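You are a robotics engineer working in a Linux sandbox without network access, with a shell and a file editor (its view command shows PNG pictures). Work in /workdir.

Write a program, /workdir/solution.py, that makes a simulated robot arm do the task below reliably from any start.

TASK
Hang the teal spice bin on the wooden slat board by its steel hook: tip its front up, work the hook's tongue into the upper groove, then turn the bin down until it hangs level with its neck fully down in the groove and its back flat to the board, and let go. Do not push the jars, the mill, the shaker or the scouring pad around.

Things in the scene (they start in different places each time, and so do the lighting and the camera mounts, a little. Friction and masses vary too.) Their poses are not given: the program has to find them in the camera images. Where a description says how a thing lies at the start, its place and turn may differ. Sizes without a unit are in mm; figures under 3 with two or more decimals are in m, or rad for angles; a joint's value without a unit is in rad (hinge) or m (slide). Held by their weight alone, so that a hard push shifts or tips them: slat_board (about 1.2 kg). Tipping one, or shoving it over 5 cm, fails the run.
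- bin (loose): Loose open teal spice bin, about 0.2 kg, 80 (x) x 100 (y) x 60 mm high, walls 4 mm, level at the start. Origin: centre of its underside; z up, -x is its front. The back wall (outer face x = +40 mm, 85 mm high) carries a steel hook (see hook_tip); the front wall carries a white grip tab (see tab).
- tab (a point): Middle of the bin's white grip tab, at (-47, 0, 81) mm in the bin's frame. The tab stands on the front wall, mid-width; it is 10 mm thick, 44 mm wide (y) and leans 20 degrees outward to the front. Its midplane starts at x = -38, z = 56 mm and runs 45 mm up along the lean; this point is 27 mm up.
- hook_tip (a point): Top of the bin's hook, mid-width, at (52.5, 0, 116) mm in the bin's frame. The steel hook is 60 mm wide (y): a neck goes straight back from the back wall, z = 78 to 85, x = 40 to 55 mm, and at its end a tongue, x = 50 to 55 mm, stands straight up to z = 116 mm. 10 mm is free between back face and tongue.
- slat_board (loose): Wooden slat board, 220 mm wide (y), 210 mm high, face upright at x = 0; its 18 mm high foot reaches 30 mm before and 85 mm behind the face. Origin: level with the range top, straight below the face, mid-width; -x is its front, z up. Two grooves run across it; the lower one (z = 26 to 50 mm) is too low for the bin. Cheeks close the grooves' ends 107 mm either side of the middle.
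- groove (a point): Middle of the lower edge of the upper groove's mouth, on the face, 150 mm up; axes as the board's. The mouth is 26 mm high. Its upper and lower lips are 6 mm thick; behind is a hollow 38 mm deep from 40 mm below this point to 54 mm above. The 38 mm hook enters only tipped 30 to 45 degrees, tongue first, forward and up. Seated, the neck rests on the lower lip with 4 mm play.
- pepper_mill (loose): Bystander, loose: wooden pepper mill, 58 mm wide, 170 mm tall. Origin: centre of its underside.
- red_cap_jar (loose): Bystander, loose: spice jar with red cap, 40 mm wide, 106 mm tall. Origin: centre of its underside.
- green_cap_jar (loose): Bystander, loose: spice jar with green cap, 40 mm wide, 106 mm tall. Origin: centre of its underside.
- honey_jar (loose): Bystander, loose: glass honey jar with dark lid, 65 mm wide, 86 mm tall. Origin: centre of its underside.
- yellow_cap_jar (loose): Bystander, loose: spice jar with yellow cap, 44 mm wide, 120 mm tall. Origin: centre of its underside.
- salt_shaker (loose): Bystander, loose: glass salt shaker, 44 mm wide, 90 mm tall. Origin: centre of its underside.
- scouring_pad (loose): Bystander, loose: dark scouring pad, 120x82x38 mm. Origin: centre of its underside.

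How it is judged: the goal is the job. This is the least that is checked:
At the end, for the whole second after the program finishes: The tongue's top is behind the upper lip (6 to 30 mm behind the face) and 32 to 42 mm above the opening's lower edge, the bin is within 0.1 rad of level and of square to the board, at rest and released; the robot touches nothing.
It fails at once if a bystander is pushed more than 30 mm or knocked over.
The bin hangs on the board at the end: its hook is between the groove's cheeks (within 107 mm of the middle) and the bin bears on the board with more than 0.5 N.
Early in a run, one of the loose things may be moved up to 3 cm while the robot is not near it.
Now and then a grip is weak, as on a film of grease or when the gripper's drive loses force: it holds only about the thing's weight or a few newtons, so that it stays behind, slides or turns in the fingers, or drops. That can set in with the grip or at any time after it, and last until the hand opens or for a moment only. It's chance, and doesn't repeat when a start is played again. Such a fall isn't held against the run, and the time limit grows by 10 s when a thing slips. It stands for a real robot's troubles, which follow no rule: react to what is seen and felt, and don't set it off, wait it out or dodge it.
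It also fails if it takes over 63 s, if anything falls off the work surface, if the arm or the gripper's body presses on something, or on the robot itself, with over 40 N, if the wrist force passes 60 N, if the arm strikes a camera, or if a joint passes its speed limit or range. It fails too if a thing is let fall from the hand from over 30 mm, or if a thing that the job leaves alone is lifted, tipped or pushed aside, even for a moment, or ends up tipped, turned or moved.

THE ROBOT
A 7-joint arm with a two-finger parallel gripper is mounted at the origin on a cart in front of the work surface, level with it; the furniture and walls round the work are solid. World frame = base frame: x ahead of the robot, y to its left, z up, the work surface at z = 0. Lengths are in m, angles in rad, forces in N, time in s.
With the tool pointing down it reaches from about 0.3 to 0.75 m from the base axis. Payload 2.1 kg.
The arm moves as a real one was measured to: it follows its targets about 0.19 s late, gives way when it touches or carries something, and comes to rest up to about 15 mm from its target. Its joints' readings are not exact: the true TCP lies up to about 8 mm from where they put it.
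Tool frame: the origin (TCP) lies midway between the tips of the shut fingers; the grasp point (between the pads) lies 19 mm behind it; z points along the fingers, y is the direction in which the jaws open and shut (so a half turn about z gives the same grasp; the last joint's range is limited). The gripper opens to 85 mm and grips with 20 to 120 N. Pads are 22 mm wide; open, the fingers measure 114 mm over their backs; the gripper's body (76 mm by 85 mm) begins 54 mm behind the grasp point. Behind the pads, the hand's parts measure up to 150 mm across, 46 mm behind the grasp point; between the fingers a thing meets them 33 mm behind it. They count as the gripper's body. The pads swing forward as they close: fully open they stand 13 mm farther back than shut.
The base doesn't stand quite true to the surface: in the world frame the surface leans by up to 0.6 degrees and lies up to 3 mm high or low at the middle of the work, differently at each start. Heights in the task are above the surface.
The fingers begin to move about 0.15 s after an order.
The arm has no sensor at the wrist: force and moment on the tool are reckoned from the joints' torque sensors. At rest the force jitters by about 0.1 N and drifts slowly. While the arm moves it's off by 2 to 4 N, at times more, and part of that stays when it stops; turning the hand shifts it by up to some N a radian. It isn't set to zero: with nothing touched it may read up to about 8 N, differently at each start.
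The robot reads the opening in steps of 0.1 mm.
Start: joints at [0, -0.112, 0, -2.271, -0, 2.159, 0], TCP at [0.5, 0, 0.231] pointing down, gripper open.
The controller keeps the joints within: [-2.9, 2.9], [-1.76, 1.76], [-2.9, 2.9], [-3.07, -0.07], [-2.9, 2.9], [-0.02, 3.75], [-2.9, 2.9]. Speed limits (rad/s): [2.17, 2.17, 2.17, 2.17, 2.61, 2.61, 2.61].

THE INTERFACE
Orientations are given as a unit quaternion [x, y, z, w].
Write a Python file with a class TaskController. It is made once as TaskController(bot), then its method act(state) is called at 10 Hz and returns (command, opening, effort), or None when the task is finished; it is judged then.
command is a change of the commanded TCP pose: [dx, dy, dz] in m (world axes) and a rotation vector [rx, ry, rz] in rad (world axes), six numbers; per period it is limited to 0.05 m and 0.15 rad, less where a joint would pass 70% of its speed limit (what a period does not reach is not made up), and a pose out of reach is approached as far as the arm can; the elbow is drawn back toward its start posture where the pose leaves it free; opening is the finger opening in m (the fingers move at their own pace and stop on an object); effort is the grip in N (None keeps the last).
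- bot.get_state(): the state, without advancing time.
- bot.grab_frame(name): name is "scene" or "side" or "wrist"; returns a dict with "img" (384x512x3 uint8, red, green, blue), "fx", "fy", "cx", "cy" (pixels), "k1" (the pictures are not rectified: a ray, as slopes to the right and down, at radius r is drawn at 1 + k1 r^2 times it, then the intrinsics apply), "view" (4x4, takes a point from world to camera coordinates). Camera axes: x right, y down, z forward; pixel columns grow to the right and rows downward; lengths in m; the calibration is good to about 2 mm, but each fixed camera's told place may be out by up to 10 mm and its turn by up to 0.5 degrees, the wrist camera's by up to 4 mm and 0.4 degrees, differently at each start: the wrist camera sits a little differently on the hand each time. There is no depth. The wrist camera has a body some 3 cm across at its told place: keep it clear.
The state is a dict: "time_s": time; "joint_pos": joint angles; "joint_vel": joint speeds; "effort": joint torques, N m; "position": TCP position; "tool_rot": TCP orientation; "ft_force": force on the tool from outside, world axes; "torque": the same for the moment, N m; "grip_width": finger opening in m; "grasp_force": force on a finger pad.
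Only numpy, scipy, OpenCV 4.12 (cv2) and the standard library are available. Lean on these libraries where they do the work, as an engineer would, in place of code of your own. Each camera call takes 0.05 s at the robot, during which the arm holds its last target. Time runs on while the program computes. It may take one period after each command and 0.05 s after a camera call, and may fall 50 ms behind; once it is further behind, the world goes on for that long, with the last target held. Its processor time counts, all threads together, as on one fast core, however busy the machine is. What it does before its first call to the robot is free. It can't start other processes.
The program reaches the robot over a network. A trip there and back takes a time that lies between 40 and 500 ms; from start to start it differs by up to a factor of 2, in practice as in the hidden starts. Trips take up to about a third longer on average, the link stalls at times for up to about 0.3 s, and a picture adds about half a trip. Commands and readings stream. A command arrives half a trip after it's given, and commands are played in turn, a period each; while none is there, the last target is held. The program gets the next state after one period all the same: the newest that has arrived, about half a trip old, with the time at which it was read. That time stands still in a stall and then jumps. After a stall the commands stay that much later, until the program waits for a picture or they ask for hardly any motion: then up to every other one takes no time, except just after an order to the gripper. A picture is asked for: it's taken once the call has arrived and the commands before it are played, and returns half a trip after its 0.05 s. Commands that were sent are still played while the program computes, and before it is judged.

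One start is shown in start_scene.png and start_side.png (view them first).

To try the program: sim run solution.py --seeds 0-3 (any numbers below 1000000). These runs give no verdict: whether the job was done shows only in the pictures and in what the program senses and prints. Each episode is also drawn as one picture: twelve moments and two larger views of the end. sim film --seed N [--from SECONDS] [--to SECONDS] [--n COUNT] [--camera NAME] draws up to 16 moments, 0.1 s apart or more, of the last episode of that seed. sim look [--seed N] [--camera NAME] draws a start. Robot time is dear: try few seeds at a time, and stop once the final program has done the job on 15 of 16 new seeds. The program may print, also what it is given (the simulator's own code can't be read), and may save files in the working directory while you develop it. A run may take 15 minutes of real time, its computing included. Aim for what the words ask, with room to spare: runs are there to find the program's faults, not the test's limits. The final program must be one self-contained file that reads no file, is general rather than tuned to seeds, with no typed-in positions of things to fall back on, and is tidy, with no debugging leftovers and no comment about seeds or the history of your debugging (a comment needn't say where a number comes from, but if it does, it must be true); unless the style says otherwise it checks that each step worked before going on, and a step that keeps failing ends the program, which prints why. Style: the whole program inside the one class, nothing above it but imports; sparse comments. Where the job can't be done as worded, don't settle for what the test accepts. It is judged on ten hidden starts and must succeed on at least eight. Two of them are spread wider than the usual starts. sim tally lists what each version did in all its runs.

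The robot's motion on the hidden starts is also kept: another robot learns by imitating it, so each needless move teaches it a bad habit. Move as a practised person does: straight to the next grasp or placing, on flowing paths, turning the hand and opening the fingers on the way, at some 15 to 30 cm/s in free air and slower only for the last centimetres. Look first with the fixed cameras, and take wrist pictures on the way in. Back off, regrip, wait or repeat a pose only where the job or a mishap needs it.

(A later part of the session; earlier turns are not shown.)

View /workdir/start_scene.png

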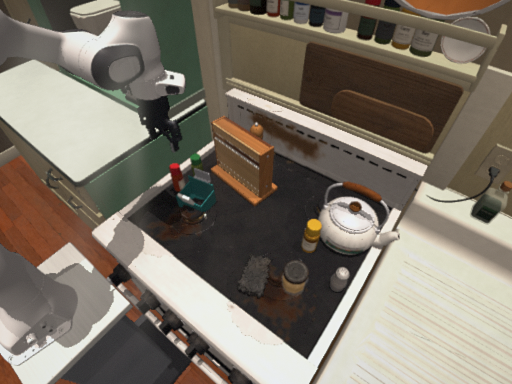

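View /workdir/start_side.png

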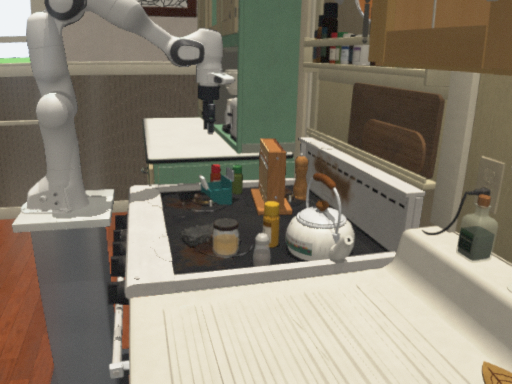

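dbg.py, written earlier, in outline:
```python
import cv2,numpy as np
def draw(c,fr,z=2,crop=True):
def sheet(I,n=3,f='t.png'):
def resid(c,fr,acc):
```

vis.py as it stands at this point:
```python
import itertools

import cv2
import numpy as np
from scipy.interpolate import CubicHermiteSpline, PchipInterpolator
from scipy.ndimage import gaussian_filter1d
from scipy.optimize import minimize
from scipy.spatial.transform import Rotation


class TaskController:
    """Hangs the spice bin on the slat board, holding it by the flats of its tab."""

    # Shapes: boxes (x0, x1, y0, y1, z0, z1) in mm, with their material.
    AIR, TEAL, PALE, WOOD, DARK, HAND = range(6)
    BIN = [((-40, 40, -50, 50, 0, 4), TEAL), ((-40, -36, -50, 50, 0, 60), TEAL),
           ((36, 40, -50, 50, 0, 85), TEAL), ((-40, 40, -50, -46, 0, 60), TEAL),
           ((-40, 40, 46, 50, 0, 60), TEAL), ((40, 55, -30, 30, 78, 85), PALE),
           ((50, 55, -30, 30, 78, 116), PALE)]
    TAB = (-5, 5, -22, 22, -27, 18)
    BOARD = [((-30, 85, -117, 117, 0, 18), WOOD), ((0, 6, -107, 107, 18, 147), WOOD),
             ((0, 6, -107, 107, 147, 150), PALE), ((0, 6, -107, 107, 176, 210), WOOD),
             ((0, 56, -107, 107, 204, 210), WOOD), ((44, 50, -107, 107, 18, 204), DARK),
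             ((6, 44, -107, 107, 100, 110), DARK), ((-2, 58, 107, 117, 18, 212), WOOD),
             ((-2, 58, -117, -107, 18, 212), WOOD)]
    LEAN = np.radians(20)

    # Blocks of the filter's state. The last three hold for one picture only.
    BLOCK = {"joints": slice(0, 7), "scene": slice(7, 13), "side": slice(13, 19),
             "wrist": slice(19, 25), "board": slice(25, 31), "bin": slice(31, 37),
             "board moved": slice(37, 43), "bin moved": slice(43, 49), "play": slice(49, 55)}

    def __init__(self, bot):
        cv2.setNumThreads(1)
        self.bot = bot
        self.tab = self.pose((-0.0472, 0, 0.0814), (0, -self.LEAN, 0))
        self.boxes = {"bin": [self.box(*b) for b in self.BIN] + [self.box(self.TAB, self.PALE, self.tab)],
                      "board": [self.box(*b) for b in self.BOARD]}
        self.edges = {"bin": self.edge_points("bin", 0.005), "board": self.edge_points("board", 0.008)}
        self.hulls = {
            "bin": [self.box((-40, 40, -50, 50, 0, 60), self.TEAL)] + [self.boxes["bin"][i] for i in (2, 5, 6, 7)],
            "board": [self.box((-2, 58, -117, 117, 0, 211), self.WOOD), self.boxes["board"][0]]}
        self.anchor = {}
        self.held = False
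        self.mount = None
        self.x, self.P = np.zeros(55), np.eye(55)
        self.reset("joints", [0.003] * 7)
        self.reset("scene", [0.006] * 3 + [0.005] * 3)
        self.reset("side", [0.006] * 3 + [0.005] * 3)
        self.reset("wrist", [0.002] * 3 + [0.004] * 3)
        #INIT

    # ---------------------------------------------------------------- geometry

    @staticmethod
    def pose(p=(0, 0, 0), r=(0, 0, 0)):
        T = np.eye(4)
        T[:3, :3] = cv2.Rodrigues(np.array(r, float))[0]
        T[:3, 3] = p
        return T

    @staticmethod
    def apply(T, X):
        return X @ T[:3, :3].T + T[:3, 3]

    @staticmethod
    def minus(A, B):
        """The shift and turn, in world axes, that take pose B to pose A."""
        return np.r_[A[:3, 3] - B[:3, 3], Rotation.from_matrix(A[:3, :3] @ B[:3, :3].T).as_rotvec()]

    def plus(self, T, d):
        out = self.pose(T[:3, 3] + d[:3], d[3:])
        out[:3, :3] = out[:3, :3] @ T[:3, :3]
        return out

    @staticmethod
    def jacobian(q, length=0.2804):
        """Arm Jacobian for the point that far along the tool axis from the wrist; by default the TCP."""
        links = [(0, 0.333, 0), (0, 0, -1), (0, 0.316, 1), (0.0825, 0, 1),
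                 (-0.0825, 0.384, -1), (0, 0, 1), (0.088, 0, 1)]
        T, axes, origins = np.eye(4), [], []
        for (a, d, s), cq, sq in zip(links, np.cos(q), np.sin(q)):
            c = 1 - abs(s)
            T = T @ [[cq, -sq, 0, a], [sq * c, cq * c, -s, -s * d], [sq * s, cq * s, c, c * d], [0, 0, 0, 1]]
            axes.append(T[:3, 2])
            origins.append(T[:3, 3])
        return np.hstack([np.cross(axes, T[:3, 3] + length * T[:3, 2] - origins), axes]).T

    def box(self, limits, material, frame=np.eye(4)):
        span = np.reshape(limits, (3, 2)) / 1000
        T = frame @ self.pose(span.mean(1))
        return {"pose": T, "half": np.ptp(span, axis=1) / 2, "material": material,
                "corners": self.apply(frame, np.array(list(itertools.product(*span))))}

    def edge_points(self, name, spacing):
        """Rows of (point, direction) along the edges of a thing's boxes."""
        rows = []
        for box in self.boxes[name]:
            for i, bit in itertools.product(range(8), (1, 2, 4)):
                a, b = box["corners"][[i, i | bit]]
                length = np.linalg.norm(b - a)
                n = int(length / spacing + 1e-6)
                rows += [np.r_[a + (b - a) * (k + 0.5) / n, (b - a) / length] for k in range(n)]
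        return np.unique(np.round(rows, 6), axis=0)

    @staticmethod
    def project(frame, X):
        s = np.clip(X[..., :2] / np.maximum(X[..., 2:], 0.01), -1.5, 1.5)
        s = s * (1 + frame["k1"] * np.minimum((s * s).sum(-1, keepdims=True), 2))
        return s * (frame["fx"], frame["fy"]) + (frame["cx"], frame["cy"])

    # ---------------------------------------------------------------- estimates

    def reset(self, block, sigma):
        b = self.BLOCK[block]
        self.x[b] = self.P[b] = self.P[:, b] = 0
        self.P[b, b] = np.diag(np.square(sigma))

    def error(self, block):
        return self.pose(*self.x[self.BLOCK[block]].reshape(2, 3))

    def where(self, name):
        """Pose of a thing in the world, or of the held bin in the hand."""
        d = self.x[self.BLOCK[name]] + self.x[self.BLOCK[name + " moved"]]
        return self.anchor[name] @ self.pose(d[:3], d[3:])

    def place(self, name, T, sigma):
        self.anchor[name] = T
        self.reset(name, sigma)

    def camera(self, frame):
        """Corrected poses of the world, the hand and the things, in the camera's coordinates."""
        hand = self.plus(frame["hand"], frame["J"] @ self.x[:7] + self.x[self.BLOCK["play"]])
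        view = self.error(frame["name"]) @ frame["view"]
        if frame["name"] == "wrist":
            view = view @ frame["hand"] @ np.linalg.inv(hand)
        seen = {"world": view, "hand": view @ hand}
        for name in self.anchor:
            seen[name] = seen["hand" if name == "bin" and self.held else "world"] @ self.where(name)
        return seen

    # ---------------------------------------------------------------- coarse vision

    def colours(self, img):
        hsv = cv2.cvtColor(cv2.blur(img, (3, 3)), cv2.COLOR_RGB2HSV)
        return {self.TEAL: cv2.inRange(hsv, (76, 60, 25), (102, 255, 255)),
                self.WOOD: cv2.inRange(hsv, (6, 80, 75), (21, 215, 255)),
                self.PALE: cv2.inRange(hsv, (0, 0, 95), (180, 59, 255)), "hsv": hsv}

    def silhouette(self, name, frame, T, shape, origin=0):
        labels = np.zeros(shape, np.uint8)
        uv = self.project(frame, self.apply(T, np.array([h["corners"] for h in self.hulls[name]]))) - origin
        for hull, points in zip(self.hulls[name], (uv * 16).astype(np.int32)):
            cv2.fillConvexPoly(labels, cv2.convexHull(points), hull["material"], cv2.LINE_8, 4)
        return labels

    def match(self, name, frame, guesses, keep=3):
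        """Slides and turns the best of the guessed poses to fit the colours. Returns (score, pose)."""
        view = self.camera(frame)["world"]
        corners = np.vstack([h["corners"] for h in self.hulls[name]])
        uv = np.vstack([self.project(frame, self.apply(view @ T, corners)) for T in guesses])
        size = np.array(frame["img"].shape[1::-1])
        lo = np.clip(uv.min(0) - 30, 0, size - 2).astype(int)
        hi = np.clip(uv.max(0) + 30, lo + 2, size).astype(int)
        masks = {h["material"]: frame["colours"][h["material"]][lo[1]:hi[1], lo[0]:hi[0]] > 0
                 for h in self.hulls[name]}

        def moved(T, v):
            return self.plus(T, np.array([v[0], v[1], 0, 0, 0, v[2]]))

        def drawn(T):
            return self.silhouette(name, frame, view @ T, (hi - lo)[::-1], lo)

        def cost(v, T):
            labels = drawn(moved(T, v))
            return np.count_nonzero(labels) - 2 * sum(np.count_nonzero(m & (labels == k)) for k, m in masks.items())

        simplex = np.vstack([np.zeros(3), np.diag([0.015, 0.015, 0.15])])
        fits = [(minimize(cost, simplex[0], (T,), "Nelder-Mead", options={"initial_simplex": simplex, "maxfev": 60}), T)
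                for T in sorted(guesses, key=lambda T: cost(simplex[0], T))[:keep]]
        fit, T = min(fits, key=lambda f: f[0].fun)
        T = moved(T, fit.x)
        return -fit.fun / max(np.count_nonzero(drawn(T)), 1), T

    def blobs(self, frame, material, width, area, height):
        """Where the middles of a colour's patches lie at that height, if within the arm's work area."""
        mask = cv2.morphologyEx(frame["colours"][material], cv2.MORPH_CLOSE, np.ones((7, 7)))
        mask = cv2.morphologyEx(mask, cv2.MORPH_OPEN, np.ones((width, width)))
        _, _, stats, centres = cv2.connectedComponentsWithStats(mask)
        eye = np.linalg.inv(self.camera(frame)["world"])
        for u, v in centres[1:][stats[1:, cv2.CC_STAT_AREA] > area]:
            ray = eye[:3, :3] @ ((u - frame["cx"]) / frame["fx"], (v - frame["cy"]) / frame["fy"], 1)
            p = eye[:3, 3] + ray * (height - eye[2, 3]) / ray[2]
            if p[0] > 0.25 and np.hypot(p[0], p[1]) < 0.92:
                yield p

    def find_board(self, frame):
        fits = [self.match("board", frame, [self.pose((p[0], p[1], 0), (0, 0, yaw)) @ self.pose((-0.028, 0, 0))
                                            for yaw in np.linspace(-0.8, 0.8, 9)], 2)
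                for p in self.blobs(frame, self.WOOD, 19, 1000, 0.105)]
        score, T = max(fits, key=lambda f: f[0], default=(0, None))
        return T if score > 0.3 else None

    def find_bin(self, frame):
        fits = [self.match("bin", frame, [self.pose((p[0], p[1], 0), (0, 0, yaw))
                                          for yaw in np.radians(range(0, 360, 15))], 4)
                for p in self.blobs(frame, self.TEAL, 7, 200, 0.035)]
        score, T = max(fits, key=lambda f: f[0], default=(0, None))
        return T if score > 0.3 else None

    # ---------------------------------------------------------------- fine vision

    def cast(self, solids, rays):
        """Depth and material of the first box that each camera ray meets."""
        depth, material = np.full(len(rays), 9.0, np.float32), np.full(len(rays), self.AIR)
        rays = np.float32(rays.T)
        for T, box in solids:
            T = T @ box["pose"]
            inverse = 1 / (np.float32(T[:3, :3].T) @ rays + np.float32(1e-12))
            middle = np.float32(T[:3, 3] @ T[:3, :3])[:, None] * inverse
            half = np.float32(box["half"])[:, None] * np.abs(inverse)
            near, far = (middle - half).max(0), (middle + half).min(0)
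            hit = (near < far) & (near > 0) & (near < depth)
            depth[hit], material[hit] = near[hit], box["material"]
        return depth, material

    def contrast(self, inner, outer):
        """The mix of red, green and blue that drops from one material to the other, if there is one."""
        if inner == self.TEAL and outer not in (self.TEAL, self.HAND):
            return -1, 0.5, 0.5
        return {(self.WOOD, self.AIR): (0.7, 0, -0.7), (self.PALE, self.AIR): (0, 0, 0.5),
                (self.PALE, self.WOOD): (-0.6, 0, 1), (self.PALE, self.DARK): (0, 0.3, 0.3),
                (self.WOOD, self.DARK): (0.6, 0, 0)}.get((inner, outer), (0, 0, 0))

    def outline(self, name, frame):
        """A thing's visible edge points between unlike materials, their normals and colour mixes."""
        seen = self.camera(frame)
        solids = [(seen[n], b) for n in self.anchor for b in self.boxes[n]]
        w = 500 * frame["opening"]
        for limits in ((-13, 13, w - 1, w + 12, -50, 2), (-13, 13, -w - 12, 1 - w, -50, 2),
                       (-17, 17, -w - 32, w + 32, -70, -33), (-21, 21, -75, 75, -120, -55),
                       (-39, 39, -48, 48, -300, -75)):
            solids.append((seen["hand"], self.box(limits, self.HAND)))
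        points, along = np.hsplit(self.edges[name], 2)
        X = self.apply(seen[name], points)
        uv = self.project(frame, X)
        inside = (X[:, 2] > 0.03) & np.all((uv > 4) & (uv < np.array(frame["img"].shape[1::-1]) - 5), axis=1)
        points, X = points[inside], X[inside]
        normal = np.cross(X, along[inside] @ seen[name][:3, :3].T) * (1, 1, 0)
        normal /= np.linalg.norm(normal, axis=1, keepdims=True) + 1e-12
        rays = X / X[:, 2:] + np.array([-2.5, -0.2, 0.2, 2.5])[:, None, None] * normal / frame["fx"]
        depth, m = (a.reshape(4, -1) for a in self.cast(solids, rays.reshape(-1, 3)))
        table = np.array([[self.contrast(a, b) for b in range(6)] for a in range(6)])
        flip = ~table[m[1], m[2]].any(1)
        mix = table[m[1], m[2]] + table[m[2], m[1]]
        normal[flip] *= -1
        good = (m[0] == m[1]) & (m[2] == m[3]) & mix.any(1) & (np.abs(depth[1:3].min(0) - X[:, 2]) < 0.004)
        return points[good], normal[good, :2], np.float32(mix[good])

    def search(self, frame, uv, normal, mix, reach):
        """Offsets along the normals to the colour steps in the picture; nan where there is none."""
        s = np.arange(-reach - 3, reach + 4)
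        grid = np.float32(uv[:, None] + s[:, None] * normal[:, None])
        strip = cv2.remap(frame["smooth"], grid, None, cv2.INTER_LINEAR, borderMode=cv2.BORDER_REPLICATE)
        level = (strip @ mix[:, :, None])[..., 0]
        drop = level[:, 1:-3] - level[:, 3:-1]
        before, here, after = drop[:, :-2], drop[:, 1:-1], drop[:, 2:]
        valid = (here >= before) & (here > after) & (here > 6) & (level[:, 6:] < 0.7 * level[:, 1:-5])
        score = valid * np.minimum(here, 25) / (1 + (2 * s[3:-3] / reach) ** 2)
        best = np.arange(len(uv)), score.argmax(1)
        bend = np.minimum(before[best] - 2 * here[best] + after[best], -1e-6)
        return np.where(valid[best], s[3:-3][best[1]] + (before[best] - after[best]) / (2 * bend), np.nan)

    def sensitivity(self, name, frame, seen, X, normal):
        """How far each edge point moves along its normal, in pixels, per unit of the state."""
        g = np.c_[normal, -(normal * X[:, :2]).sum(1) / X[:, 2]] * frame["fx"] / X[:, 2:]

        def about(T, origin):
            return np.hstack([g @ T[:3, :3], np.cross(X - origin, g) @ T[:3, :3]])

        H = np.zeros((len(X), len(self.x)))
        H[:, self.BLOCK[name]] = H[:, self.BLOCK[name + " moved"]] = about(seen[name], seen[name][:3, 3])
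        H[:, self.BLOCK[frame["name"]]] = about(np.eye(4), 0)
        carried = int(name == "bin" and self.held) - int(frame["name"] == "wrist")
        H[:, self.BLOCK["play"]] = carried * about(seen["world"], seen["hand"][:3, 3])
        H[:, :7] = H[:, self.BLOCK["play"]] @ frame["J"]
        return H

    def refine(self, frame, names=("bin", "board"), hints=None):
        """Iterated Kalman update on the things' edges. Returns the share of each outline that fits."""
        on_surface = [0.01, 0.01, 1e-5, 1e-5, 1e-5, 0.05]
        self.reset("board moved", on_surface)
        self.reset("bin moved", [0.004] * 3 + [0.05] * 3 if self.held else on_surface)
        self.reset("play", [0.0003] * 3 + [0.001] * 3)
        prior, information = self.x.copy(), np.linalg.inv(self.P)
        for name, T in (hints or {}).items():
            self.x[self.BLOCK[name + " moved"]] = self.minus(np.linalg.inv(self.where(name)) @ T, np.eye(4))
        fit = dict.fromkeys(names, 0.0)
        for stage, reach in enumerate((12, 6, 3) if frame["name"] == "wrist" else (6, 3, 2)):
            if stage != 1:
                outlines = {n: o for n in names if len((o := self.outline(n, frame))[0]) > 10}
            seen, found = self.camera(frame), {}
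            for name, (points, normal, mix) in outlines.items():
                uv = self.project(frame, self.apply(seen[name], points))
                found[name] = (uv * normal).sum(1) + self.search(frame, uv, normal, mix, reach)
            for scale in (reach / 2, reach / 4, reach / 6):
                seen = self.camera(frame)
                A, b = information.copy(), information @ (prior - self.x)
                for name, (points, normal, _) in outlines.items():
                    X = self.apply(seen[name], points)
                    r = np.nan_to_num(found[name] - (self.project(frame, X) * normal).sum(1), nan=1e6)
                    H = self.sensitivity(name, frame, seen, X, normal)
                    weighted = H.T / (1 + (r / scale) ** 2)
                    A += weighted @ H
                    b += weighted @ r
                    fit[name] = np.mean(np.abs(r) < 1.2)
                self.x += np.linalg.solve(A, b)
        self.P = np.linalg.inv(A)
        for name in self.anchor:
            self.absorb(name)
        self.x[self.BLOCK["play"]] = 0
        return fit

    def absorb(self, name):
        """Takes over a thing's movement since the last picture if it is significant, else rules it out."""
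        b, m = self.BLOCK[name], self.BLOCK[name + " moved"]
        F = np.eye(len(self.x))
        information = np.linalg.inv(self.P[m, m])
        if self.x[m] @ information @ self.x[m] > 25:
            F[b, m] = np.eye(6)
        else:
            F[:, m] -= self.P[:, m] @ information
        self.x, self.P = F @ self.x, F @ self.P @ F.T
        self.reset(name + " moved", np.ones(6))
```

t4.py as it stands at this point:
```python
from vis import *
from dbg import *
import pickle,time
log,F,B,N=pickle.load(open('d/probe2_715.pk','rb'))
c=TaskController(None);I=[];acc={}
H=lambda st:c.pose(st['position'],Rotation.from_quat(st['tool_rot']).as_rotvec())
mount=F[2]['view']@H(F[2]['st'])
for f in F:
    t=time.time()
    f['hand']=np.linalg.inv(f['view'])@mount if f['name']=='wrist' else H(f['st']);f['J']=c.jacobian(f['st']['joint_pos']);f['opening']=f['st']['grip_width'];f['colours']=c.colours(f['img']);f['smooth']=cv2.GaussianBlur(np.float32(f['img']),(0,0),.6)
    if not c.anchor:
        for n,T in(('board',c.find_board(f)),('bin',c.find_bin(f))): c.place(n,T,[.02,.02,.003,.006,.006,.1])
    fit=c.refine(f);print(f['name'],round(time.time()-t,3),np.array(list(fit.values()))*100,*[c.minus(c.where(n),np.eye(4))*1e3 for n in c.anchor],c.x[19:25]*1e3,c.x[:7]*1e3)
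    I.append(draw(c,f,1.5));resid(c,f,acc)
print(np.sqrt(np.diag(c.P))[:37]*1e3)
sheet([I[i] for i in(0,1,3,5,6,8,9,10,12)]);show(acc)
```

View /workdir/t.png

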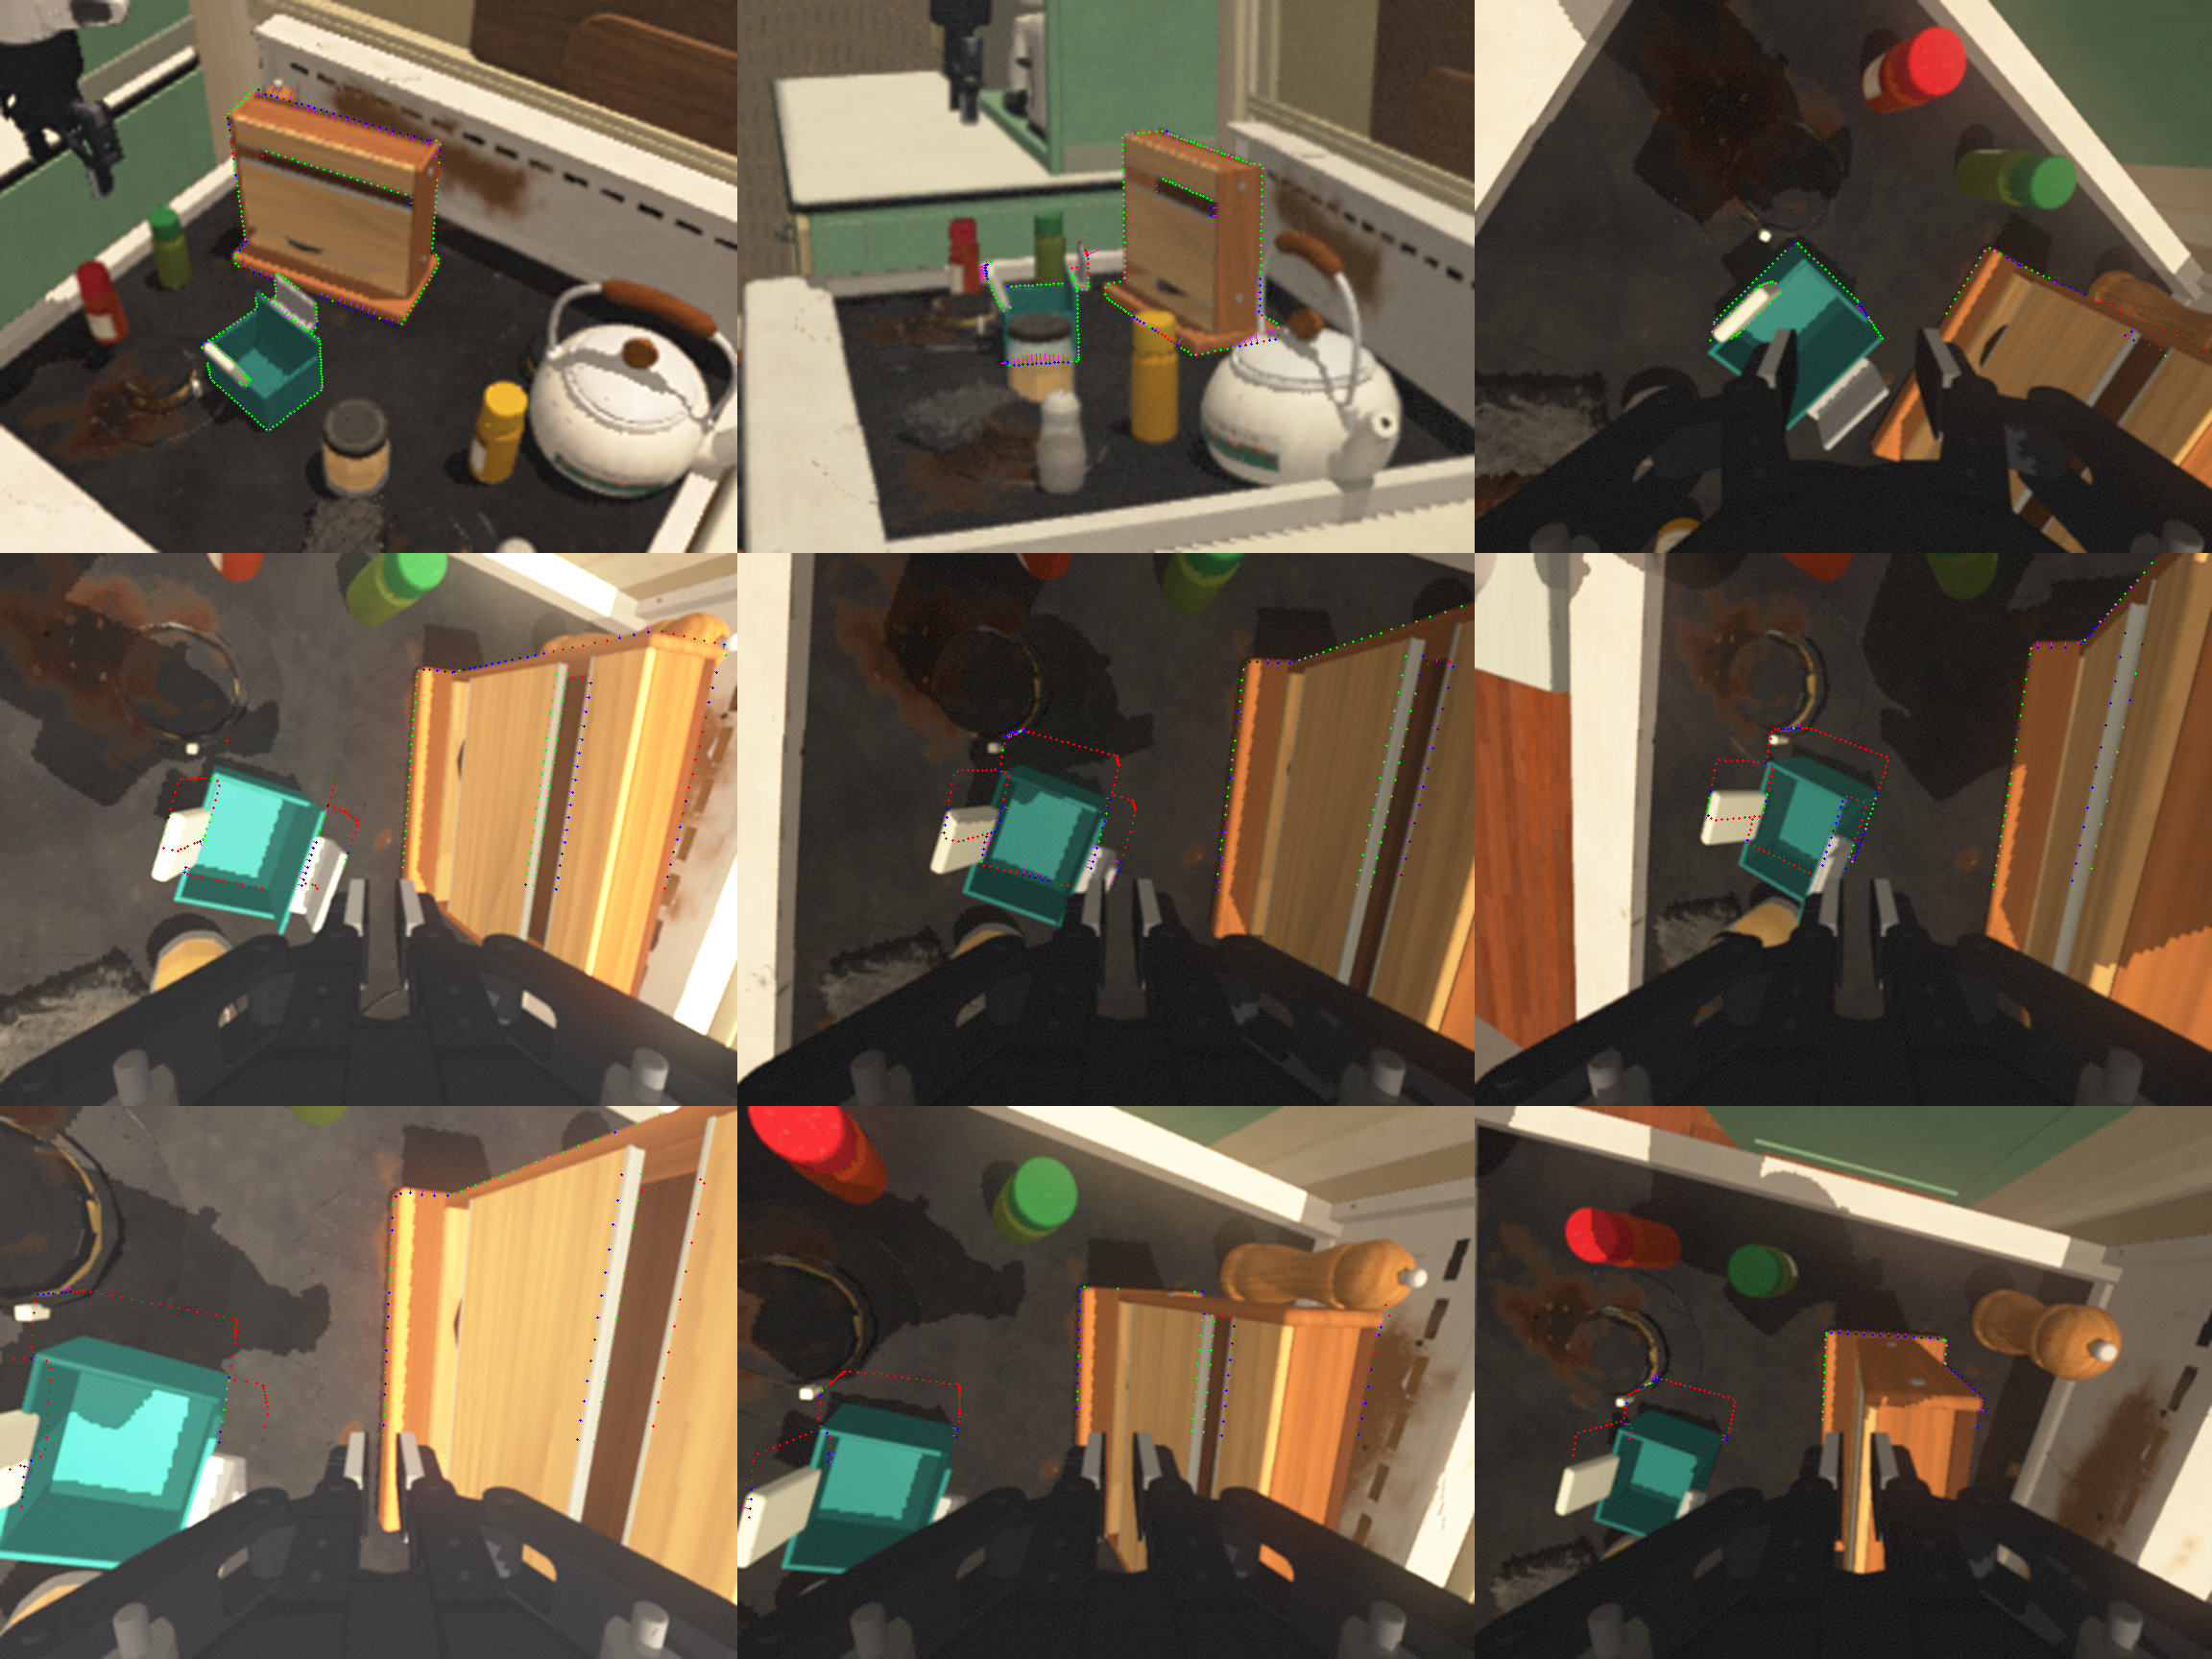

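```bash
cd /workdir; python3 - <<'E'
s=open('vis.py').read()
a=s.index("        for limits in ((-13");b=s.index("            solids.append((seen[\"hand\"]")
s=s[:a]+"""        for limits in ((-13, 13, w - 1, w + 12, -50, 2), (-13, 13, -w - 12, 1 - w, -50, 2),
                       (-16, 16, -w - 22, w + 22, -70, -33), (-20, 20, -w - 36, w + 36, -120, -48),
                       (-20, 20, -75, 75, -120, -66)):
"""+s[b:]
open('vis.py','w').write(s)
E
cat > cal.py <<'E'
from dbg import *
from scipy.optimize import least_squares
D0=dict(ff=-30,fb=85,fw=119,f0=.5,f1=17.5,cf=-2,cb=57,cw=116,ct=212,bb=54,t0=147,tf=-.4,tb=6.4,t1=150.4,u0=175.6)
def board(D):
    ff,fb,fw,f0,f1,cf,cb,cw,ct,bb,t0,tf,tb,t1,u0=D.values();W,P,K=3,2,4
    return [((ff,fb,-fw,fw,f0,f1),W),((0,6,-107,107,10,149),W),((tf,tb,-107,107,t0,t1),P),((tf,6,-107,107,u0,210),W),((0,bb,-107,107,204,210),W),((44,50,-107,107,10,204),K),((6,44,-107,107,100,110),K),((cf,cb,107,cw,10,ct),W),((cf,cb,-cw,-107,10,ct),W)]
AX=dict(ff=0,fb=0,fw=1,f0=2,f1=2,cf=0,cb=0,cw=1,ct=2,bb=0,t0=2,tf=0,tb=0,t1=2,u0=2)
def normal_eq(c,frames,D):
    # linear system in (state, per-frame play, dims) at the final estimate; state marginalised
    n=len(frames);N=31+6*n;A=np.zeros((N+15,N+15));b=np.zeros(N+15)
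    sg=np.r_[[.003]*7,([.006]*3+[.005]*3)*2,[.002]*3+[.004]*3,.02,.02,.003,.006,.006,.1,([.0003]*3+[.001]*3)*n]
    A[:N,:N]=np.diag(sg**-2.);b[:31]=-c.x[:31]/sg[:31]**2;R=[];G=[]
    for i,f in enumerate(frames):
        if 'binstate' in f: c.held,c.anchor['bin']=f['binstate'];c.x[31:37]=0
        seen=c.camera(f);p,nr,mix=c.outline('board',f)
        if len(p)<5: continue
        X=c.apply(seen['board'],p);r=c.search(f,c.project(f,X),nr,mix,4);H=c.sensitivity('board',f,seen,X,nr);g=np.zeros((len(p),N+15));g[:,:31]=H[:,:31];g[:,31+6*i:37+6*i]=H[:,49:55]
        for j,(k,v) in enumerate(D.items()):
            a=AX[k];val=p[:,a]*1e3;s=np.sign(val) if a==1 else 1;g[:,N+j]=(abs(val*s-v)<.004)*s*H[:,25+a]*1e-3
        ok=np.isfinite(r);R.append(r[ok]);G.append(g[ok])
    r=np.concatenate(R);G=np.vstack(G);e=r
    for it in range(4):
        w=4/(1+(e/.5)**2);A2=A+G.T*w@G;b2=b+G.T@(w*r);e=r-G@np.linalg.solve(A2+np.diag(np.r_[np.zeros(N),np.ones(15)]),b2)
    K=np.linalg.solve(A2[:N,:N],A2[:N,N:]).T
    return A2[N:,N:]-K@A2[:N,N:],b2[N:]-K@b2[:N]
def solve(D,eqs):
    A=sum(e[0] for e in eqs);b=sum(e[1] for e in eqs);v=np.array(list(D.values()),float)
    sg=np.array([.5,1,5,1,1,3,5,5,3,5,2,.3,.3,.3,.3]);A=A+np.diag(sg**-2.);b=b+(np.array(list(D0.values()))-v)/sg**2
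    for i,j,t in((11,12,6),(13,14,326)):
        h=np.zeros(15);h[[i,j]]=1;A+=1e4*np.outer(h,h);b+=1e4*h*(t-h@v)
    return dict(zip(D,(v+np.linalg.solve(A,b)).round(2).tolist()))
E
cat > t4.py <<'E'
from vis import *
from cal import *
import pickle,time
log,F,B,N=pickle.load(open('d/probe2_715.pk','rb'))
D=D0
for it in range(4):
  TaskController.BOARD=board(D)
  c=TaskController(None);I=[];acc={}
  H=lambda st:c.pose(st['position'],Rotation.from_quat(st['tool_rot']).as_rotvec())
  mount=F[2]['view']@H(F[2]['st'])
  for f in F:
    t=time.time()
    f['hand']=np.linalg.inv(f['view'])@mount if f['name']=='wrist' else H(f['st']);f['J']=c.jacobian(f['st']['joint_pos']);f['opening']=f['st']['grip_width'];f['colours']=c.colours(f['img']);f['smooth']=cv2.GaussianBlur(np.float32(f['img']),(0,0),.6)
    if not c.anchor:
        for n,T in(('board',c.find_board(f)),('bin',c.find_bin(f))): c.place(n,T,[.02,.02,.003,.006,.006,.1])
    fit=c.refine(f,hints={'bin':c.match('bin',f,[c.where('bin')])[1]} if f['name']=='wrist' else None)
    if it==3:
      print(f['name'],round(time.time()-t,3),np.array(list(fit.values()))*100,*[c.minus(c.where(n),np.eye(4))*1e3 for n in c.anchor],c.x[19:25]*1e3,c.x[:7]*1e3)
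      I.append(draw(c,f,1.5));resid(c,f,acc)
  D=solve(D,[normal_eq(c,F,D)]);print(D)
sheet([I[i] for i in(3,4,5,6,8,9)]);show(acc,15)
E
OMP_NUM_THREADS=1 python3 t4.py
```

View /workdir/t.png

```text
{'ff': -29.54, 'fb': 84.26, 'fw': 118.92, 'f0': 1.46, 'f1': 18.24, 'cf': -0.46, 'cb': 55.53, 'cw': 116.11, 'ct': 212.63, 'bb': 54.74, 't0': 149.28, 'tf': -0.32, 'tb': 6.32, 't1': 150.97, 'u0': 175.03}
{'ff': -29.53, 'fb': 84.14, 'fw': 118.56, 'f0': 1.38, 'f1': 18.12, 'cf': 0.26, 'cb': 55.33, 'cw': 115.95, 'ct': 212.32, 'bb': 54.74, 't0': 149.28, 'tf': -0.29, 'tb': 6.29, 't1': 150.99, 'u0': 175.01}
{'ff': -29.52, 'fb': 84.12, 'fw': 118.17, 'f0': 1.35, 'f1': 18.17, 'cf': 0.25, 'cb': 55.42, 'cw': 115.53, 'ct': 212.16, 'bb': 54.71, 't0': 149.28, 'tf': -0.28, 'tb': 6.29, 't1': 151.0, 'u0': 175.0}
scene 0.049 [100.   71.3] [ 716.6 -133.9   -1.     3.    -1.   183.4] [ 544.9 -180.5    0.3    0.6    1.8 -157.7] [0. 0. 0. 0. 0. 0.] [0. 0. 0. 0. 0. 0. 0.]
side 0.018 [63.2 85.8] [ 718.1 -130.8   -2.3    2.9    1.2  183.6] [ 545.6 -178.6    0.8    1.     1.4 -153.7] [0. 0. 0. 0. 0. 0.] [0. 0. 0. 0. 0. 0. 0.]
wrist 0.021 [93.6  0. ] [ 718.2 -136.8   -2.5    1.7    0.6  182.3] [ 545.5 -185.2    1.2   -1.    -2.7 -146.1] [-1.   0.  -0.1 -2.8 -2.5 -1.4] [ 0.5  1.6  0.4 -1.6  1.8 -1.6  0.5]
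wrist 0.024 [95.8 78. ] [ 714.  -135.6   -1.7    2.2    2.7  182.3] [ 542.  -183.8    0.9   -0.8   -1.6 -151.1] [-2.1  2.2 -0.6 -4.9 -1.2 -1.7] [ 1.   1.8  0.9 -1.9  0.6 -2.7  1.1]
wrist 0.024 [89.3 91. ] [ 713.7 -136.3   -1.3    0.3    5.1  180.9] [ 542.4 -184.1    0.1   -1.    -1.3 -151.5] [-2.1  1.6 -0.5 -5.2 -1.1 -1.9] [ 1.1  1.9  0.9 -2.   1.3 -2.8  1.2]
wrist 0.025 [83.  83.3] [ 713.6 -136.4   -1.1   -0.7    4.6  178.4] [ 533.2 -202.8   -0.1    0.    -0.4 -156.5] [-2.3  1.3 -0.4 -5.1 -0.8 -1.8] [ 1.1  1.9  0.9 -2.1  1.5 -3.2  1.2]
wrist 0.024 [89.1 84. ] [ 713.1 -136.6   -1.4   -0.8    3.5  176.8] [ 532.7 -202.9   -0.9    1.1    1.  -154.9] [-2.1  1.  -0.8 -4.7 -0.9 -1.6] [ 1.2  1.   0.6 -2.6  2.3 -5.2  1. ]
wrist 0.023 [89.5 97.9] [ 711.9 -136.2   -1.     1.3    2.9  178.4] [ 531.6 -202.7   -0.8    2.     1.9 -153.4] [-1.7  0.8 -0.2 -4.5 -1.2 -0.4] [ 0.9  0.3  0.4 -3.5  4.1 -6.5  0.3]
wrist 0.023 [88.2 78.3] [ 711.7 -136.2   -0.9    0.1    3.8  176.7] [ 531.5 -202.7   -0.9    2.3    2.1 -152.2] [-1.7  0.7 -0.1 -5.2 -1.2  0.1] [ 0.5  0.   0.6 -3.6  4.6 -6.6  0. ]
wrist 0.024 [93.3 99. ] [ 711.4 -136.4   -0.5    0.5    3.6  176.5] [ 531.2 -202.9   -0.7    3.     2.5 -150.9] [-1.4  0.6 -0.2 -6.1 -1.6  0.9] [ 0.4  0.  -0.2 -2.9  5.1 -7.3 -0.5]
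wrist 0.026 [100.   84.9] [ 711.  -136.1   -0.9    0.2    4.   177.4] [ 530.7 -202.9   -0.8    3.1    2.7 -149.1] [-1.3  0.9 -0.  -5.  -2.5  1.4] [ 0.2 -0.2 -0.4 -3.7  5.3 -7.7 -1. ]
wrist 0.025 [100.   77.8] [ 710.9 -135.9   -0.8    0.6    4.2  177.2] [ 530.7 -202.6   -0.8    3.6    3.  -148.7] [-1.3  0.8  0.  -4.9 -2.3  1.2] [ 0.2 -0.3  0.  -3.8  5.6 -8.1 -0.8]
wrist 0.023 [100. 100.] [ 710.9 -135.9   -0.7    0.3    4.8  176.6] [ 530.7 -202.5   -0.6    3.7    3.6 -148.5] [-1.4  0.7  0.1 -4.6 -1.9  1.1] [ 0.2 -0.2  0.1 -3.3  5.7 -8.8 -0.7]
{'ff': -29.52, 'fb': 84.09, 'fw': 117.77, 'f0': 1.37, 'f1': 18.26, 'cf': 0.22, 'cb': 55.48, 'cw': 115.14, 'ct': 212.09, 'bb': 54.72, 't0': 149.28, 'tf': -0.28, 'tb': 6.28, 't1': 151.0, 'u0': 175.0}
('bin', '* -22 *', 'wrist') 69 69 [-1.43, -0.25, 0.75]
('bin', '* -50 0', 'scene') 16 16 [0.14, 0.25, 0.36]
('bin', '* -50 0', 'side') 16 16 [-10.17, -8.57, -5.84]
('bin', '* -50 60', 'wrist') 49 49 [-0.15, 0.06, 0.18]
('bin', '* 22 *', 'wrist') 100 100 [-0.57, -0.37, -0.15]
('bin', '* 30 78', 'wrist') 16 16 [-0.45, -0.2, -0.05]
('bin', '* 50 0', 'wrist') 155 155 [-0.22, 0.01, 0.22]
('bin', '* 50 60', 'wrist') 16 16 [0.14, 0.19, 0.23]
('bin', '-33 * 58', 'wrist') 70 70 [-0.68, -0.36, -0.0]
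('bin', '-40 * 0', 'scene') 20 20 [-0.02, 0.19, 0.29]
('bin', '-40 * 0', 'wrist') 47 47 [-0.37, -0.09, 0.16]
('bin', '-40 * 60', 'wrist') 56 56 [-0.0, 0.06, 0.17]
('bin', '-40 -50 *', 'wrist') 24 24 [-0.43, -0.2, -0.05]
('bin', '-40 50 *', 'wrist') 98 98 [-0.22, -0.05, 0.07]
('bin', '-58 * 97', 'wrist') 62 62 [-0.9, -0.61, -0.44]
('bin', '40 * 0', 'wrist') 33 33 [-0.01, 0.09, 0.22]
('bin', '40 * 85', 'scene') 18 18 [-1.85, -1.43, 0.24]
('bin', '40 * 85', 'wrist') 56 56 [-1.99, -1.78, -0.24]
('bin', '40 -50 *', 'scene') 17 17 [-0.17, -0.1, 0.02]
('bin', '40 -50 *', 'side') 17 17 [0.56, 0.65, 1.04]
('bin', '40 50 *', 'wrist') 94 94 [-0.41, -0.23, -0.04]
('bin', '55 30 *', 'wrist') 26 26 [0.01, 0.08, 0.22]
('board', '* 118 1', 'wrist') 28 28 [-0.45, 0.26, 0.42]
('board', '* 118 18', 'wrist') 48 48 [-0.34, -0.08, 0.72]
('board', '-30 * 1', 'scene') 21 21 [-5.7, -5.17, -1.41]
('board', '-30 * 1', 'side') 29 23 [-1.02, -0.27, 0.48]
('board', '-30 * 1', 'wrist') 156 156 [-0.61, -0.06, 0.23]
('board', '-30 * 18', 'wrist') 36 36 [0.23, 0.6, 0.71]
('board', '-30 118 *', 'wrist') 17 17 [-1.32, -1.02, -0.36]
('board', '0 * 149', 'wrist') 214 214 [-0.07, -0.0, 0.1]
('board', '0 * 175', 'scene') 22 22 [-0.07, 0.15, 0.23]
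('board', '0 * 175', 'wrist') 101 101 [-0.05, -0.0, 0.06]
('board', '0 116 *', 'scene') 24 20 [-0.53, 0.87, 1.76]
('board', '0 116 *', 'side') 24 24 [-0.39, -0.2, 0.35]
('board', '0 116 *', 'wrist') 116 91 [-0.13, 0.02, 0.19]
('board', '55 * 210', 'scene') 26 25 [-5.66, -5.4, -4.36]
('board', '55 * 210', 'side') 25 25 [-1.87, -1.54, -1.02]
('board', '55 * 210', 'wrist') 42 32 [0.04, 0.09, 0.19]
('board', '55 -116 *', 'scene') 20 20 [0.07, 0.32, 0.59]
('board', '55 -116 *', 'side') 22 22 [-2.05, 0.12, 0.38]
('board', '55 116 *', 'wrist') 29 28 [-0.0, 0.08, 0.23]
('board', '6 * 151', 'wrist') 100 100 [-0.01, 0.07, 0.15]
```

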